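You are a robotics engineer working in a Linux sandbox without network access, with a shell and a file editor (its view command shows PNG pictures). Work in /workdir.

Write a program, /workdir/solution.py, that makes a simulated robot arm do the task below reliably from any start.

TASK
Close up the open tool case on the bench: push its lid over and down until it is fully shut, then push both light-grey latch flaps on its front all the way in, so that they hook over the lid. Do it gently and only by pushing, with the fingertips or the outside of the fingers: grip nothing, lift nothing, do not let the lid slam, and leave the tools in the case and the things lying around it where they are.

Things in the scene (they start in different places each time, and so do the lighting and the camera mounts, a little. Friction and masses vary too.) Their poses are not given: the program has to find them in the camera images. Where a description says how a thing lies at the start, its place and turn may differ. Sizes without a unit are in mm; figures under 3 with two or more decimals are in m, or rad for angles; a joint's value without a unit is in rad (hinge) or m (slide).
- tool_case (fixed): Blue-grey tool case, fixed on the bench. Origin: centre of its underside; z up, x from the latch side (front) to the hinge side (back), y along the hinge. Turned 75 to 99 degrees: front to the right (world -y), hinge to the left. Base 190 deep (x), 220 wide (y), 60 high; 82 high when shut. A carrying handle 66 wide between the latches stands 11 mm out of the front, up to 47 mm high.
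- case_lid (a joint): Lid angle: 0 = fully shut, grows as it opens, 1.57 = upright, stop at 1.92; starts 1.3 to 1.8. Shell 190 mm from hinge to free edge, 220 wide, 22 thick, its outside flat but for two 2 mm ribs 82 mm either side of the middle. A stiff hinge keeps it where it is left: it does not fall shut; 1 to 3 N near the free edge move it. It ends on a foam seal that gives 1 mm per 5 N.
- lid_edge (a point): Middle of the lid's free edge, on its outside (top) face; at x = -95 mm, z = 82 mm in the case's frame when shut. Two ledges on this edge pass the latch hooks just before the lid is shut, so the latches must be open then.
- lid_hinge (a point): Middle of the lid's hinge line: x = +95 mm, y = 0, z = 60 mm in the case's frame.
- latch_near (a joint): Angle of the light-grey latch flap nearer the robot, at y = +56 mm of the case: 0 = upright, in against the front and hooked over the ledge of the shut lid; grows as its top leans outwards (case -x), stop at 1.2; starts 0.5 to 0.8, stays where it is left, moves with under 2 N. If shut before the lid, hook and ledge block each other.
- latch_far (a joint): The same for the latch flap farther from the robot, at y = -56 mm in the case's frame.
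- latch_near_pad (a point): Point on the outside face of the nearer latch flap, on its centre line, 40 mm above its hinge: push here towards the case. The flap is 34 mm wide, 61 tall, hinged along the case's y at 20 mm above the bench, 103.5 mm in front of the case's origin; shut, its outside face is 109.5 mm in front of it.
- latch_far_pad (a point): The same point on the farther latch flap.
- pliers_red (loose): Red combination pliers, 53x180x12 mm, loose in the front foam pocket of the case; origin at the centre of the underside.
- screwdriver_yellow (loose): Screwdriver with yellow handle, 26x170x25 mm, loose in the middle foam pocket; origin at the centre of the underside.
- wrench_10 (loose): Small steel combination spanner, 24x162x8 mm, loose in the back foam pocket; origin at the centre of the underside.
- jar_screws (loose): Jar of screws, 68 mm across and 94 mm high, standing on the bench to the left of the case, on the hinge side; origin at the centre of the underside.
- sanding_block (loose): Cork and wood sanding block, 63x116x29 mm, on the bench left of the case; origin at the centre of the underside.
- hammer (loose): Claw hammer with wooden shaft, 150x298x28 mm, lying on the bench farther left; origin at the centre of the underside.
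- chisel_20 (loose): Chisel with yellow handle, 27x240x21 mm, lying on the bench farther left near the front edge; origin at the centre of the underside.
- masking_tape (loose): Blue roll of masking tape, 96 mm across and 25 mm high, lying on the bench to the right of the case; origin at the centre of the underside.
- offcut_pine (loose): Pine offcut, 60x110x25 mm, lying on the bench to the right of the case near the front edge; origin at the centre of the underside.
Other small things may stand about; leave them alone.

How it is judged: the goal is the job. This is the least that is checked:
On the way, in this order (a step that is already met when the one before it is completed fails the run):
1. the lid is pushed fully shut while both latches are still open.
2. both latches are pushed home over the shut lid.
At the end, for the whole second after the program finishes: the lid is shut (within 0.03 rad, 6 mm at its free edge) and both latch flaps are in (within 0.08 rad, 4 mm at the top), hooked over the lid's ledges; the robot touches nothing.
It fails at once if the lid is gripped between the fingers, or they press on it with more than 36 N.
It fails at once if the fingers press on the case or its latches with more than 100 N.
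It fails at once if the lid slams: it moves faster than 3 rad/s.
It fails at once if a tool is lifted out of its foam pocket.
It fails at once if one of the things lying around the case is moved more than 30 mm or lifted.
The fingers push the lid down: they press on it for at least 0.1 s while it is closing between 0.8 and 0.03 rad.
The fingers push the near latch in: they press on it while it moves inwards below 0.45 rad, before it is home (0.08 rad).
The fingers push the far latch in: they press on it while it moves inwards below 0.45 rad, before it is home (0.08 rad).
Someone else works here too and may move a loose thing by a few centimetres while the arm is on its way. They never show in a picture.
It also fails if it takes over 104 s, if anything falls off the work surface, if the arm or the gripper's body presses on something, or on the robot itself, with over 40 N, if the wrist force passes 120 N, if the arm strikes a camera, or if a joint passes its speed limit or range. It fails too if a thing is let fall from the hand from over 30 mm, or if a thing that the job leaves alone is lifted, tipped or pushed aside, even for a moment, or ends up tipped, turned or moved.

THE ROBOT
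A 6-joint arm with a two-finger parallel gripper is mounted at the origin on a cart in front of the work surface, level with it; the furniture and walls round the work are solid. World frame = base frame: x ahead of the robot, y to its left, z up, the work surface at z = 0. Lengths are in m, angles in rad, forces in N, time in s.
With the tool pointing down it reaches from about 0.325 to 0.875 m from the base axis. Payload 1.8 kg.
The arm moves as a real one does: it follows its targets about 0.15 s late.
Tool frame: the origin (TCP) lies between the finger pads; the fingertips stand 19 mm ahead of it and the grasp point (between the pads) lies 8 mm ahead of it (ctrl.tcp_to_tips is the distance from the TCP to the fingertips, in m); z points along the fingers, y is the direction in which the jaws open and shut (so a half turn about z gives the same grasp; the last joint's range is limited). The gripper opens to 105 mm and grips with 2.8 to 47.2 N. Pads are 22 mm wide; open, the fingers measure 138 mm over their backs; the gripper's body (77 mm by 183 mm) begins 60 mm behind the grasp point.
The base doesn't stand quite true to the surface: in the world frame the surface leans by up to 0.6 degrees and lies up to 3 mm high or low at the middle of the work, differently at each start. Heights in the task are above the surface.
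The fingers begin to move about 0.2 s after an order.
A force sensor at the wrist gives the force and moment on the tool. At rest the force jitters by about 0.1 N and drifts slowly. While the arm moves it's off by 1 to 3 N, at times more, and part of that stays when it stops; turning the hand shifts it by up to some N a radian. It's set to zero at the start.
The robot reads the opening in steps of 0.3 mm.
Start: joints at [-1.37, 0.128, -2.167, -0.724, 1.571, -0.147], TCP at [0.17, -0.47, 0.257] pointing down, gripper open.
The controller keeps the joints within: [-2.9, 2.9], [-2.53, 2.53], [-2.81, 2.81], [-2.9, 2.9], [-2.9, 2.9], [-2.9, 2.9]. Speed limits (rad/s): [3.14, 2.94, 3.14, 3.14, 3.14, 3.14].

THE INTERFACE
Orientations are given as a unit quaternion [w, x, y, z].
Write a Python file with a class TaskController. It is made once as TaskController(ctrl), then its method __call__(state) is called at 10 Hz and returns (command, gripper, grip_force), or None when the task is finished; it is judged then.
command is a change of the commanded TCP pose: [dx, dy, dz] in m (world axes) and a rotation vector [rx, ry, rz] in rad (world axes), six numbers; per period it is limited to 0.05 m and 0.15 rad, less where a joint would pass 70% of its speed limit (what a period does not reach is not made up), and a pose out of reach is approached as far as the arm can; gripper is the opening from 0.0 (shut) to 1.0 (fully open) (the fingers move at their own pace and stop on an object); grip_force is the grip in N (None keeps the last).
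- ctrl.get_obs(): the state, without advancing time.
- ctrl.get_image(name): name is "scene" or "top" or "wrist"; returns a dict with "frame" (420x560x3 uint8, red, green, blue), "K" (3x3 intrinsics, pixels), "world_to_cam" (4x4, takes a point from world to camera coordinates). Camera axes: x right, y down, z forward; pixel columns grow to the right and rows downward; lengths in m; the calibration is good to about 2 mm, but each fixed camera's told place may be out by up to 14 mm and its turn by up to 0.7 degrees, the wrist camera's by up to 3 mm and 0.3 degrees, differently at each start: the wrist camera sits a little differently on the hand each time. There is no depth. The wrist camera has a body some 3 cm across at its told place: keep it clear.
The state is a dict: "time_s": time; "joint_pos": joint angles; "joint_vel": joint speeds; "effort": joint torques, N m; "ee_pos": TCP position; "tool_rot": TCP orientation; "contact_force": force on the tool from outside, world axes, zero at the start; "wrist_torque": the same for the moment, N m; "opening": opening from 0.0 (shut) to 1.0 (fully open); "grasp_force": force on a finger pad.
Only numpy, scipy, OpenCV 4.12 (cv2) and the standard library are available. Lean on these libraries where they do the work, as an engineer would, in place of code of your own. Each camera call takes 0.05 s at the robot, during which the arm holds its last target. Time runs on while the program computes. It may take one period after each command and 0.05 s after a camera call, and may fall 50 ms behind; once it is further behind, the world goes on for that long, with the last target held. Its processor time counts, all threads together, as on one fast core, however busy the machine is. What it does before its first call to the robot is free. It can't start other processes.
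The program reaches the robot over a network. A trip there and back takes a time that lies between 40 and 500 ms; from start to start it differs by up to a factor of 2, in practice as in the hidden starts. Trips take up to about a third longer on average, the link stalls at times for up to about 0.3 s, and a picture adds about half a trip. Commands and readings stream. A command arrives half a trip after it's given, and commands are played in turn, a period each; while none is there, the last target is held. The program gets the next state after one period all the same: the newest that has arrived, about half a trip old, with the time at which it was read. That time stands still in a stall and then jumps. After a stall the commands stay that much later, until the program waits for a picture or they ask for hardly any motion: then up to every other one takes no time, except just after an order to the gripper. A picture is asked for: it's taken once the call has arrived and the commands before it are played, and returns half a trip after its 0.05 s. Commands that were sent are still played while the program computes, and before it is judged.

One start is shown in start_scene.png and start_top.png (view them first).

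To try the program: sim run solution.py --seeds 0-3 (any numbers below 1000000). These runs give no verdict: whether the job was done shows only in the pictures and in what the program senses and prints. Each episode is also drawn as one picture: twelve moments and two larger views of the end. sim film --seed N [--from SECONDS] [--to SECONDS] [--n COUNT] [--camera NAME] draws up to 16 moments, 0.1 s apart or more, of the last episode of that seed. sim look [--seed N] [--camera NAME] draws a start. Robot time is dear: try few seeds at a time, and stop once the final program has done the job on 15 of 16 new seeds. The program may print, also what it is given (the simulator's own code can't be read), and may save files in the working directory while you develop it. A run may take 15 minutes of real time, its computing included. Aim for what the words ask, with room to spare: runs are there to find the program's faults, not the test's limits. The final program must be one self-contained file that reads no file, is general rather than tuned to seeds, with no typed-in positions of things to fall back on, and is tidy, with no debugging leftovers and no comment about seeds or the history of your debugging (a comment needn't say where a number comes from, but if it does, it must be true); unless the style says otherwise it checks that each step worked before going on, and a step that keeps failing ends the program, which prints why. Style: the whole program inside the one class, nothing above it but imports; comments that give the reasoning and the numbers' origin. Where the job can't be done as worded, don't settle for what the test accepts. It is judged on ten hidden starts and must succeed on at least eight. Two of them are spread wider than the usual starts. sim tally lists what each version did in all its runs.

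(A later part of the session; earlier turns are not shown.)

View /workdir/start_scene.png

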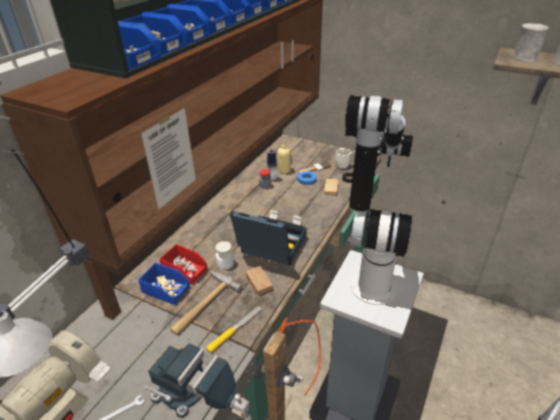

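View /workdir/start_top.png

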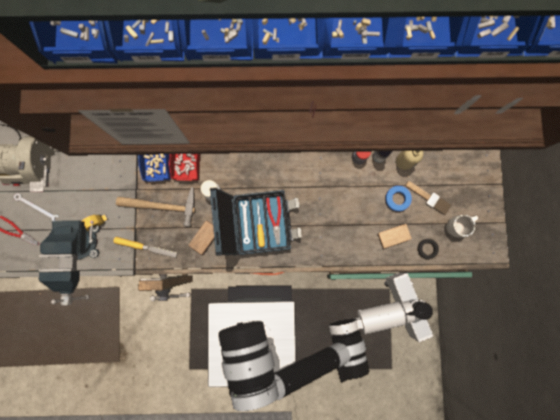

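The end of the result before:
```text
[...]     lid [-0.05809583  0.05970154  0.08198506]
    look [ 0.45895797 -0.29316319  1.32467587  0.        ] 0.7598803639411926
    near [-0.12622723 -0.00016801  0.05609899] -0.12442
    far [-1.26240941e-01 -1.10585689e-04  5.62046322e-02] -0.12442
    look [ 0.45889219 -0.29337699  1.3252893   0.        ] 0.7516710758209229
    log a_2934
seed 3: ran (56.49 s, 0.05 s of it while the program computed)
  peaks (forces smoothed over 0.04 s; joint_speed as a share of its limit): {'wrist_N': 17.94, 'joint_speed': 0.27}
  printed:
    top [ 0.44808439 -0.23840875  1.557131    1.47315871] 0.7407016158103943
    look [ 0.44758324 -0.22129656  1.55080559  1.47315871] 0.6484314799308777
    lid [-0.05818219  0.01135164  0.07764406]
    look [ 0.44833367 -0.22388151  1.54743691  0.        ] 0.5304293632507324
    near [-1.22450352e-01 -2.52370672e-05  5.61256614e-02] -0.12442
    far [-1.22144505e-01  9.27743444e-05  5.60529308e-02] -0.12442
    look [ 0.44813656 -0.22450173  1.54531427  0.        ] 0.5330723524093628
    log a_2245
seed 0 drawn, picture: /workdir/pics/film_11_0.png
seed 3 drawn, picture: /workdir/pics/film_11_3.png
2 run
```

View /workdir/pics/film_11_0.png

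```bash
cd /workdir; cat > dev/tr.py <<'E'
import sys,pickle,numpy as np,cv2
from scipy.spatial.transform import Rotation as R
np.set_printoptions(precision=1,suppress=True,linewidth=200,floatmode='fixed')
log,ims=pickle.load(open(f'data/{sys.argv[1]}.pkl','rb'))
a,b,k=float(sys.argv[2]),float(sys.argv[3]),int(sys.argv[4])
for st,p,c,s in log[::k]:
    if a<st['time_s']<b:
        r=R.from_rotvec([0,0,-c[2]]);f=lambda p:r.apply(p-[c[0],c[1],.019])*1000
        print(f"{st['time_s']:.2f}",f(st['ee_pos']),f(p),r.apply(st['contact_force']),'Mz%.2f'%st['wrist_torque'][2],'g%.1f'%st['grasp_force'])
E
python3 dev/tr.py a_2934 10 46 2
python3 - <<'E'
import pickle,cv2,numpy as np
rows=[]
for n in('a_2934','a_2245'):
    log,ims=pickle.load(open(f'data/{n}.pkl','rb'))
    rows.append(cv2.hconcat([cv2.resize(x[1]['frame'][60:330,150:420,::-1],None,fx=3.3,fy=3.3,interpolation=cv2.INTER_CUBIC) for x in ims[2:]]))
cv2.imwrite('pics/a.png',cv2.vconcat(rows))
E
```

View /workdir/pics/a.png

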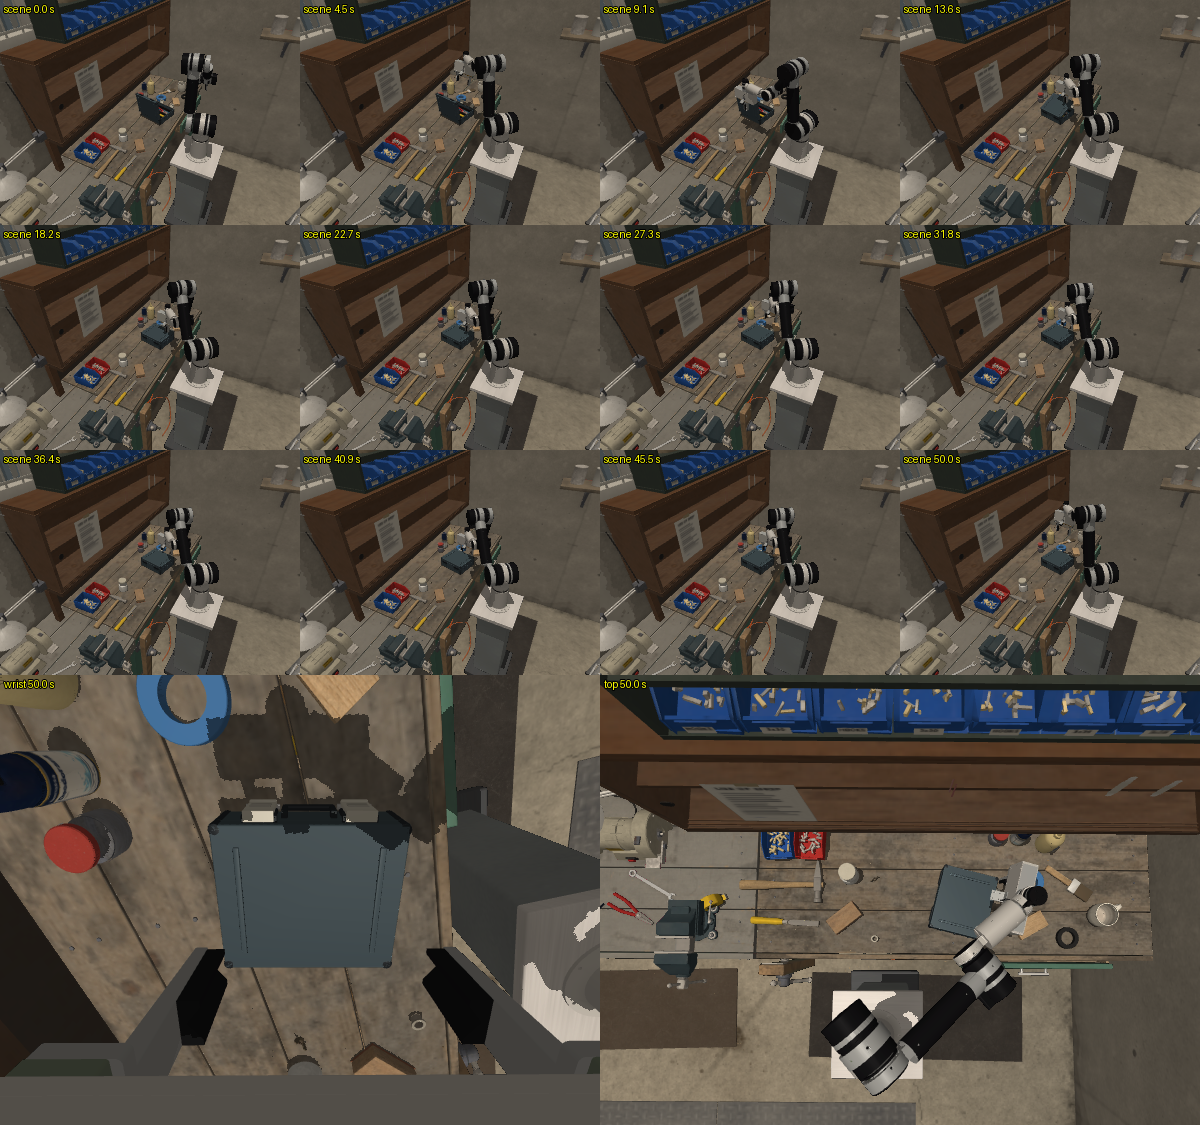

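```text
10.13 [166.1  59.8 215.9] [139.2  60.0 223.1] [ 0.1 -2.5 -0.6] Mz0.00 g0.0
10.33 [155.9  59.8 219.5] [126.4  60.0 225.2] [-0.2 -2.1 -0.4] Mz0.01 g0.0
10.53 [144.8  59.8 222.5] [112.8  60.0 226.3] [ 2.1 -3.8 -1.7] Mz0.03 g1.3
10.73 [132.3  59.8 225.0] [ 98.5  60.0 226.3] [ 2.0 -2.9 -1.4] Mz0.05 g1.3
10.93 [119.0  59.7 226.8] [ 83.9  60.0 225.0] [ 2.3 -2.6 -1.2] Mz0.06 g1.5
11.13 [105.0  59.9 228.3] [ 69.2  60.0 222.3] [ 2.1 -2.2 -2.1] Mz0.02 g1.3
11.33 [ 90.6  59.9 229.2] [ 54.5  60.0 218.3] [ 2.1 -2.0  1.1] Mz0.02 g1.4
11.53 [ 75.8  60.1 225.2] [ 40.2  60.0 212.9] [ 1.6 -1.8  3.7] Mz0.02 g1.5
11.73 [ 61.1  59.9 221.2] [ 26.5  60.0 206.3] [ 1.0 -2.4  3.5] Mz0.02 g1.4
11.93 [ 46.4  59.8 216.5] [ 13.6  60.0 198.5] [ 0.9 -2.7  3.3] Mz0.02 g1.3
12.13 [ 32.4  59.8 210.5] [  1.6  60.0 189.7] [ 0.4 -2.2  2.8] Mz0.01 g1.2
12.33 [ 19.1  59.7 203.2] [ -9.2  60.0 180.1] [ 0.6 -2.5  3.6] Mz0.01 g1.1
12.53 [  6.5  59.6 195.0] [-18.9  60.0 170.0] [ 0.7 -1.4  3.0] Mz0.01 g1.1
12.73 [ -5.0  59.4 186.0] [-27.3  60.0 159.7] [ 0.1 -0.0  2.0] Mz-0.02 g0.9
12.93 [-15.4  58.8 176.5] [-34.5  60.0 149.2] [ 1.1 -0.7  0.6] Mz-0.02 g0.8
13.13 [-24.9  58.1 167.0] [-40.5  60.0 139.1] [ 1.0 -0.9  0.9] Mz-0.02 g0.7
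13.33 [-32.7  58.4 156.5] [-45.3  60.0 129.4] [-0.5 -2.6  1.8] Mz0.01 g0.8
13.53 [-38.7  59.3 145.3] [-49.1  60.0 120.3] [-0.1 -2.6  1.3] Mz0.01 g0.8
13.73 [-43.8  59.7 135.0] [-52.0  60.0 112.3] [-0.7 -3.0  1.7] Mz0.02 g0.7
13.93 [-48.0  59.8 125.5] [-54.2  60.0 105.3] [-1.5 -1.9  1.7] Mz0.01 g0.7
14.13 [-51.2  59.8 117.0] [-55.7  60.0  99.6] [-1.2 -2.2  1.4] Mz0.01 g0.7
14.33 [-53.7  59.8 109.4] [-56.7  60.0  95.4] [-1.5 -2.3  1.5] Mz0.02 g0.7
14.53 [-55.5  59.8 103.1] [-57.2  60.0  92.8] [-1.4 -2.5  1.7] Mz0.02 g0.6
14.73 [-56.7  59.8  98.2] [-57.4  60.0  91.9] [-1.5 -2.4  1.3] Mz0.02 g0.6
14.93 [-57.4  59.8  94.8] [-57.4  60.0  91.9] [-1.5 -2.6  1.1] Mz0.03 g0.6
15.13 [-57.8  59.8  93.0] [-57.4  60.0  91.9] [-1.4 -2.1  1.4] Mz0.02 g0.6
15.33 [-57.8  59.8  92.8] [-57.4  60.0  91.7] [-1.4 -1.9  1.3] Mz0.02 g0.5
15.53 [-57.8  59.8  92.8] [-57.4  60.0  91.3] [-1.4 -1.8  1.1] Mz-0.00 g0.5
15.73 [-57.8  59.8  92.8] [-57.4  60.0  90.9] [-1.1 -1.6  0.8] Mz0.01 g0.3
15.93 [-57.8  59.8  92.3] [-57.4  60.0  90.5] [-1.1 -1.3  1.4] Mz0.00 g0.6
16.13 [-57.8  59.7  91.9] [-57.4  60.0  90.1] [-1.2 -1.0  1.3] Mz0.00 g0.6
16.33 [-57.9  59.7  91.6] [-57.4  60.0  89.7] [-1.1 -0.6  1.4] Mz-0.00 g0.6
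16.53 [-57.9  59.6  91.2] [-57.4  60.0  89.3] [-1.0 -0.6  1.3] Mz-0.00 g0.6
16.73 [-57.9  59.6  90.8] [-57.4  60.0  88.9] [-1.0 -1.4  1.4] Mz0.01 g0.6
16.93 [-57.8  59.8  90.4] [-57.4  60.0  88.5] [-1.4 -2.7  1.2] Mz0.01 g0.6
17.13 [-57.8  59.8  89.9] [-57.4  60.0  88.1] [-1.4 -2.1  1.4] Mz0.01 g0.6
17.33 [-57.8  59.8  89.5] [-57.4  60.0  87.7] [-1.6 -1.7  1.1] Mz0.02 g0.6
17.53 [-57.8  59.8  89.1] [-57.4  60.0  87.3] [-1.8 -1.5  0.6] Mz0.00 g0.6
17.73 [-57.8  59.7  88.7] [-57.4  60.0  86.9] [-1.4 -0.8  0.6] Mz-0.00 g0.6
17.93 [-57.9  59.7  88.4] [-57.4  60.0  86.5] [-1.0 -0.9  1.0] Mz-0.01 g0.6
18.13 [-57.9  59.6  88.0] [-57.4  60.0  86.1] [-0.8 -0.9  1.2] Mz-0.01 g0.6
18.33 [-57.9  59.7  87.6] [-57.4  60.0  85.7] [-1.7 -2.5  1.0] Mz0.02 g0.6
18.53 [-57.8  59.8  87.2] [-57.4  60.0  85.3] [-1.6 -2.6  1.4] Mz0.02 g0.6
18.73 [-57.8  59.8  86.7] [-57.4  60.0  84.9] [-1.4 -2.1  1.3] Mz0.01 g0.6
18.93 [-57.8  59.8  86.3] [-57.4  60.0  84.5] [-1.8 -2.0  1.0] Mz0.02 g0.6
19.13 [-57.8  59.8  85.9] [-57.4  60.0  84.1] [-1.6 -1.9  1.1] Mz0.01 g0.6
19.33 [-57.8  59.8  85.5] [-57.4  60.0  83.7] [-1.4 -1.1  0.7] Mz0.01 g0.6
19.53 [-57.8  59.7  85.1] [-57.4  60.0  83.3] [-1.0 -1.2  0.9] Mz0.00 g0.6
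19.73 [-57.9  59.7  84.8] [-57.4  60.0  82.9] [-0.7 -1.3  1.4] Mz0.01 g0.6
19.93 [-57.9  59.6  84.4] [-57.4  60.0  82.5] [-0.5 -0.8  1.0] Mz0.01 g0.6
20.13 [-57.9  59.6  84.0] [-57.4  60.0  82.1] [-1.2 -2.5  1.5] Mz0.01 g0.6
20.33 [-57.8  59.8  83.6] [-57.4  60.0  81.7] [-1.3 -2.7  1.4] Mz0.02 g0.7
20.53 [-57.8  59.8  83.2] [-57.4  60.0  81.3] [-1.4 -2.4  2.1] Mz0.03 g1.1
20.73 [-57.9  59.8  82.9] [-57.4  60.0  80.9] [ 0.1 -0.8  4.4] Mz0.03 g2.2
20.93 [-57.9  59.8  82.6] [-57.4  60.0  80.5] [0.3 1.4 6.6] Mz0.05 g3.4
21.13 [-58.0  59.7  82.3] [-57.4  60.0  80.1] [1.1 3.8 9.0] Mz0.06 g4.5
21.33 [-58.0  59.7  82.0] [-57.4  60.0  79.9] [ 2.7  5.2 11.4] Mz0.08 g5.6
21.53 [-58.1  59.7  81.7] [-57.4  60.0  79.9] [ 3.6  7.9 13.7] Mz0.10 g6.7
21.73 [-58.1  59.7  81.6] [-57.4  60.0  79.9] [ 2.7  6.5 14.5] Mz0.09 g7.4
21.93 [-58.1  59.7  81.5] [-57.4  60.0  82.1] [ 3.4  6.0 14.8] Mz0.09 g7.4
22.13 [-58.1  59.7  81.5] [-57.4  60.0  95.6] [ 3.4  6.1 14.8] Mz0.08 g7.4
22.33 [-58.1  59.7  81.5] [-57.4  60.0 111.9] [ 3.5  6.1 14.7] Mz0.08 g7.4
22.53 [-56.8  61.6  83.8] [-57.4  60.0 119.9] [-0.3 -1.9 -0.7] Mz0.00 g0.0
22.73 [-55.8  62.9 101.4] [-58.2  56.8 129.3] [-0.2 -1.3  0.4] Mz-0.01 g0.0
22.93 [-57.6  60.3 118.3] [-60.4  48.5 153.5] [ 0.0 -1.4  0.1] Mz0.01 g0.0
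23.13 [-57.8  59.5 122.9] [-63.5  37.2 186.7] [-0.0 -2.0 -0.5] Mz0.01 g0.0
23.33 [-58.9  53.3 139.4] [-66.8  24.8 222.9] [-0.2 -1.8 -0.2] Mz-0.00 g0.0
23.53 [-62.1  43.2 169.0] [-69.8  13.5 256.1] [ 0.4 -1.8 -0.8] Mz-0.01 g0.0
23.73 [-65.5  31.1 204.5] [-72.0   5.2 280.4] [-0.6 -1.9  0.2] Mz-0.01 g0.0
23.93 [-68.7  19.1 239.9] [-72.8   2.0 289.8] [-0.2 -2.6 -0.1] Mz-0.00 g0.0
24.13 [-71.4   9.3 269.1] [-72.8   2.0 289.8] [-0.2 -2.0  0.4] Mz-0.00 g0.0
24.33 [-73.0   3.4 286.4] [-72.8   2.0 289.8] [-0.9 -2.1  1.0] Mz-0.01 g0.0
24.53 [-73.2   2.1 289.8] [-72.8   2.0 289.8] [-0.5 -1.5  0.4] Mz-0.00 g0.0
24.73 [-71.8   2.2 290.2] [-72.7   2.2 287.9] [-0.4 -1.1  0.5] Mz-0.01 g0.0
25.37 [-71.9   2.0 290.5] [-81.9   2.1 274.1] [-0.3 -1.3  0.2] Mz-0.00 g0.0
25.57 [-71.9   2.0 290.5] [-97.9   1.7 250.4] [-0.4 -1.6 -0.1] Mz-0.01 g0.0
25.77 [-78.4  -0.2 291.9] [-117.8    1.3  220.7] [-0.2 -2.1  2.5] Mz-0.02 g0.0
25.97 [-91.0   0.3 268.7] [-139.1    0.9  189.1] [-0.4 -1.5  1.0] Mz-0.01 g0.0
26.17 [-109.3   -0.4  241.8] [-159.0    0.5  159.4] [-0.2 -1.8 -0.2] Mz-0.01 g0.0
26.37 [-130.2   -1.0  210.7] [-175.0    0.2  135.7] [-1.3 -2.1  0.6] Mz-0.01 g0.0
26.57 [-151.0   -1.4  179.3] [-184.2    0.0  121.9] [-0.9 -2.1 -0.1] Mz-0.00 g0.0
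26.77 [-168.9   -1.3  151.4] [-185.5   -0.0  119.0] [-0.9 -1.9 -0.2] Mz0.00 g0.0
26.92 [-178.1   -0.2  134.3] [-185.5   -0.0  111.9] [-0.3 -1.8 -0.6] Mz0.00 g0.0
27.17 [-184.5    0.9  120.1] [-185.5   -0.0   99.8] [-0.4 -1.8 -0.2] Mz-0.00 g0.0
27.37 [-185.3    0.4  119.8] [-185.5   -0.0   84.9] [-0.4 -2.1 -0.2] Mz0.00 g0.0
27.57 [-186.2   -0.5  114.9] [-185.5   -0.0   69.5] [-0.3 -1.8  0.3] Mz0.00 g0.0
27.77 [-187.4   -1.8  104.2] [-185.5   -0.0   55.7] [-0.3 -1.7  0.3] Mz0.00 g0.0
27.97 [-187.5   -1.9   89.6] [-185.5   -0.0   45.8] [-1.0 -1.7 -0.3] Mz-0.01 g0.0
28.17 [-186.4   -0.7   72.9] [-185.5   -0.0   42.0] [ 0.2 -2.1 -0.3] Mz0.00 g0.0
28.37 [-186.1   -0.4   58.5] [-183.6   -0.0   42.2] [-0.3 -1.6  0.3] Mz0.01 g0.0
28.57 [-185.8   -0.1   47.8] [-178.6   -0.0   42.8] [-0.7 -2.2 -0.4] Mz0.01 g0.0
28.77 [-185.7    0.1   42.9] [-171.7   -0.0   43.6] [-0.3 -1.8 -0.1] Mz0.00 g0.0
28.97 [-185.5    0.3   42.8] [-164.3    0.0   44.4] [-0.2 -2.0  0.4] Mz-0.01 g0.0
29.17 [-182.8    3.1   40.4] [-157.4    0.0   45.2] [-1.3 -2.0 -0.1] Mz-0.00 g0.0
29.37 [-174.6    1.9   41.5] [-152.4    0.0   45.8] [-0.6 -2.0  0.1] Mz0.01 g0.0
29.57 [-166.2    0.1   44.9] [-150.5    0.0   46.0] [-0.5 -1.6  0.1] Mz0.00 g0.0
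29.77 [-158.9   -0.2   45.9] [-148.9    0.0   46.8] [-0.1 -1.7 -0.1] Mz-0.00 g0.0
29.97 [-154.9   -0.4   47.5] [-145.1    0.0   48.7] [-4.4 -0.3  4.0] Mz0.28 g2.2
30.15 [-153.3   -0.5   48.5] [-140.3    0.0   51.1] [-7.2  0.3  6.2] Mz0.30 g3.3
30.37 [-151.7   -0.5   49.1] [-135.8   -0.0   53.4] [-6.3 -0.9  5.2] Mz0.02 g2.9
30.57 [-147.9   -0.5   50.6] [-132.9   -0.0   54.8] [-5.1 -1.7  3.9] Mz-0.02 g2.0
30.77 [-142.3   -0.3   52.0] [-132.5   -0.0   55.0] [-3.2 -1.4  2.5] Mz-0.02 g1.3
30.97 [-137.2   -0.3   54.0] [-132.5   -0.0   55.0] [-2.2 -0.6  0.5] Mz0.01 g0.8
31.17 [-133.8   -0.5   55.6] [-132.5   -0.0   55.0] [-1.4 -1.8 -0.8] Mz0.01 g0.5
31.37 [-133.1   -0.6   56.2] [-132.5   -0.0   55.0] [-2.0 -2.8  0.2] Mz-0.00 g0.7
31.57 [-133.0   -0.5   56.2] [-132.1   -0.0   55.0] [-2.1 -3.3  0.7] Mz-0.02 g0.7
31.77 [-132.9   -0.4   56.1] [-131.7   -0.0   55.0] [-1.9 -3.1  0.9] Mz-0.01 g0.8
31.97 [-132.9   -0.4   56.1] [-131.3   -0.0   55.0] [-2.3 -3.1  1.0] Mz-0.02 g0.8
32.17 [-132.9   -0.4   56.0] [-130.9   -0.0   55.0] [-1.8 -2.9  0.9] Mz-0.00 g0.6
32.37 [-132.3    0.4   55.4] [-130.5   -0.0   55.0] [-2.0 -2.6  1.1] Mz-0.02 g0.7
32.57 [-131.1    0.1   55.2] [-130.1   -0.0   55.0] [-2.0 -1.3  0.6] Mz-0.00 g0.7
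32.77 [-130.7    0.1   55.6] [-129.7   -0.0   55.0] [-1.7 -1.9 -0.7] Mz0.01 g0.5
32.97 [-130.6    0.0   55.5] [-129.3   -0.0   55.0] [-2.3 -1.4  0.6] Mz0.01 g0.7
33.17 [-130.2    0.1   55.4] [-128.9   -0.0   55.0] [-2.2 -2.2  1.6] Mz-0.01 g0.7
33.37 [-129.6    0.2   55.2] [-128.5   -0.0   55.0] [-2.2 -2.7  1.5] Mz-0.02 g0.7
33.57 [-129.3    0.2   55.2] [-128.1   -0.0   55.0] [-1.5 -1.9 -0.1] Mz0.01 g0.5
33.77 [-128.9    0.1   55.7] [-127.7   -0.0   55.0] [-1.3 -1.7 -1.1] Mz0.01 g0.5
33.97 [-128.9   -0.3   56.1] [-127.3   -0.0   55.0] [-2.0 -1.3  0.0] Mz0.01 g0.6
34.17 [-128.6   -0.3   56.1] [-126.9   -0.0   55.0] [-2.2 -1.1  0.9] Mz0.01 g0.7
34.37 [-128.2   -0.4   56.0] [-126.5   -0.0   55.0] [-2.2 -2.1  1.5] Mz0.01 g0.7
34.57 [-127.6   -0.4   55.9] [-126.1   -0.0   55.0] [-2.2 -2.3  1.7] Mz-0.02 g0.7
34.77 [-127.2   -0.3   55.7] [-125.7   -0.0   55.0] [-1.7 -2.7  0.5] Mz0.00 g0.6
34.97 [-126.7   -0.2   56.0] [-125.3   -0.0   55.0] [-2.0 -2.9 -0.7] Mz0.02 g0.7
35.17 [-126.6   -0.2   56.0] [-124.9   -0.0   55.0] [-3.1 -2.3 -0.9] Mz0.10 g1.3
35.37 [-126.4   -0.2   56.0] [-124.5   -0.0   55.0] [-5.4 -2.5 -1.4] Mz0.24 g2.4
35.57 [-126.3   -0.2   56.1] [-124.1   -0.0   55.0] [-7.2 -2.5 -1.8] Mz0.34 g3.2
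35.77 [-126.2   -0.2   56.1] [-123.7   -0.0   55.0] [-8.8 -3.0 -2.7] Mz0.39 g3.9
35.97 [-126.1   -0.2   56.1] [-123.5   -0.0   55.0] [-10.1  -3.5  -3.4] Mz0.48 g4.6
36.17 [-126.1   -0.1   56.1] [-123.5   -0.0   55.0] [-11.5  -4.1  -3.9] Mz0.56 g5.3
36.37 [-126.0   -0.1   56.1] [-123.5   -0.0   55.0] [-12.7  -4.4  -4.9] Mz0.64 g5.9
36.57 [-126.0   -0.1   56.2] [-123.9   -0.0   55.0] [-12.8  -4.2  -4.9] Mz0.68 g6.0
36.77 [-126.0   -0.1   56.2] [-126.6   -0.0   55.0] [-13.1  -4.3  -5.1] Mz0.69 g6.0
36.97 [-126.0   -0.1   56.2] [-129.9   -0.0   55.0] [-12.9  -4.2  -5.0] Mz0.68 g6.0
37.17 [-126.0   -0.1   56.2] [-131.5   -0.0   55.0] [-12.9  -4.2  -4.9] Mz0.67 g6.0
37.37 [-126.0   -0.1   56.2] [-131.7   -0.0   55.0] [-11.8  -4.3  -4.3] Mz0.60 g5.6
37.57 [-126.0   -0.2   56.2] [-132.1   -0.0   55.0] [-8.5 -2.9 -5.2] Mz0.41 g3.7
37.77 [-125.9   -0.4   56.2] [-132.4   -0.0   55.0] [-2.4 -1.1  0.0] Mz0.00 g0.6
37.97 [-128.7   -1.5   57.3] [-132.5   -0.0   55.0] [-0.3 -2.0 -0.4] Mz-0.00 g0.0
38.17 [-132.1   -0.9   57.9] [-132.5   -0.0   55.0] [-0.5 -1.8  0.2] Mz-0.01 g0.0
38.37 [-133.2   -0.7   57.8] [-132.5   -0.0   55.0] [-0.4 -2.1  0.4] Mz-0.00 g0.0
38.57 [-133.2   -0.3   56.3] [-132.5   -0.0   55.0] [-0.5 -1.9  0.6] Mz-0.03 g0.3
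38.77 [-133.2   -0.3   56.2] [-132.1   -0.0   55.0] [-0.8 -1.9  0.5] Mz-0.03 g0.3
38.97 [-133.2   -0.3   56.1] [-131.7   -0.0   55.0] [-0.7 -1.9  0.4] Mz-0.05 g0.4
39.17 [-133.2   -0.3   56.1] [-131.3   -0.0   55.0] [-0.7 -1.7  0.5] Mz-0.04 g0.4
39.37 [-133.2   -0.3   56.1] [-130.9   -0.0   55.0] [-0.8 -1.9  0.5] Mz-0.04 g0.4
39.57 [-133.2   -0.3   56.1] [-130.5   -0.0   55.0] [-0.7 -1.7  0.4] Mz-0.05 g0.4
39.77 [-133.1   -0.3   56.1] [-130.1   -0.0   55.0] [-0.7 -1.7  0.4] Mz-0.04 g0.4
39.97 [-133.1   -0.3   56.0] [-129.7   -0.0   55.0] [-0.3 -1.7  0.0] Mz-0.01 g0.2
40.17 [-133.1   -0.3   56.0] [-129.3   -0.0   55.0] [-0.2 -2.3  0.3] Mz-0.00 g0.1
40.37 [-132.1    1.0   54.9] [-128.9   -0.0   55.0] [-0.9 -2.0  0.5] Mz-0.04 g0.3
40.57 [-130.1    0.7   54.4] [-128.5   -0.0   55.0] [-0.6 -1.5  0.5] Mz-0.03 g0.3
40.77 [-129.2    0.5   54.4] [-128.1   -0.0   55.0] [-0.6 -1.1 -0.2] Mz-0.03 g0.2
40.97 [-128.9    0.3   54.5] [-127.7   -0.0   55.0] [-0.6 -0.9 -0.2] Mz-0.02 g0.3
41.17 [-128.6    0.2   54.5] [-127.3   -0.0   55.0] [-0.5 -0.9 -0.1] Mz-0.02 g0.3
41.37 [-128.2   -0.1   55.3] [-126.9   -0.0   55.0] [-0.6 -1.5 -0.8] Mz-0.02 g0.2
41.57 [-127.9   -0.2   55.8] [-126.5   -0.0   55.0] [-0.5 -1.6 -0.6] Mz-0.03 g0.2
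41.77 [-127.6   -0.4   56.0] [-126.1   -0.0   55.0] [-0.6 -1.2 -0.1] Mz-0.02 g0.3
41.97 [-127.2   -0.4   56.0] [-125.7   -0.0   55.0] [-0.9 -1.9  0.4] Mz-0.03 g0.3
42.17 [-126.8   -0.4   56.0] [-125.3   -0.0   55.0] [-1.4 -1.9 -0.4] Mz-0.07 g0.6
42.37 [-126.7   -0.3   56.0] [-124.9   -0.0   55.0] [-2.9 -1.9 -0.1] Mz-0.16 g1.2
42.57 [-126.5   -0.3   56.0] [-124.5   -0.0   55.0] [-5.1 -1.8  0.2] Mz-0.28 g2.3
42.77 [-126.3   -0.2   56.1] [-124.1   -0.0   55.0] [-7.0 -4.5 -4.0] Mz-0.47 g3.4
42.97 [-126.2   -0.1   56.2] [-123.7   -0.0   55.0] [-8.4 -5.1 -4.0] Mz-0.55 g4.1
43.17 [-126.1   -0.1   56.2] [-123.7   -0.0   55.0] [-9.9 -6.2 -4.6] Mz-0.65 g4.8
43.37 [-126.0   -0.0   56.3] [-123.7   -0.0   55.0] [-11.1  -6.7  -6.6] Mz-0.75 g5.5
43.57 [-126.0   -0.0   56.3] [-123.7   -0.0   55.0] [-11.8  -6.9  -6.4] Mz-0.78 g5.7
43.77 [-126.0   -0.0   56.3] [-125.3   -0.0   55.0] [-11.9  -6.9  -6.6] Mz-0.79 g5.7
43.97 [-126.0   -0.0   56.3] [-128.6   -0.0   55.0] [-11.6  -6.7  -6.4] Mz-0.78 g5.7
44.17 [-126.0   -0.0   56.3] [-131.3   -0.0   55.0] [-11.5  -7.1  -6.6] Mz-0.78 g5.7
44.37 [-126.0   -0.0   56.3] [-132.7   -0.0   55.3] [-11.7  -6.9  -6.7] Mz-0.77 g5.7
44.57 [-126.0    0.0   56.3] [-139.1   -0.0   57.0] [-13.2  -7.8  -7.2] Mz-0.88 g6.5
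44.77 [-126.3   -0.2   56.5] [-146.8   -0.0   59.0] [-10.3  -3.5  -9.5] Mz-0.64 g5.0
44.97 [-127.7   -0.8   56.9] [-150.5    0.0   60.0] [ 0.0 -1.9 -0.8] Mz0.03 g0.0
45.17 [-138.6   -1.4   59.7] [-150.5    0.0   71.9] [-0.8 -1.7 -0.1] Mz0.00 g0.0
45.37 [-148.2   -0.7   61.7] [-150.5    0.0   96.4] [-0.7 -2.0 -0.5] Mz-0.01 g0.0
45.57 [-150.3    0.6   61.1] [-150.5    0.0  116.7] [-0.9 -1.7 -0.3] Mz-0.01 g0.0
45.77 [-150.2    0.8   76.5] [-149.5    0.0  122.2] [-0.1 -1.4 -0.3] Mz-0.01 g0.0
45.97 [-151.3   -0.6  105.1] [-142.4    0.2  137.7] [-0.9 -1.9  0.1] Mz-0.01 g0.0
```

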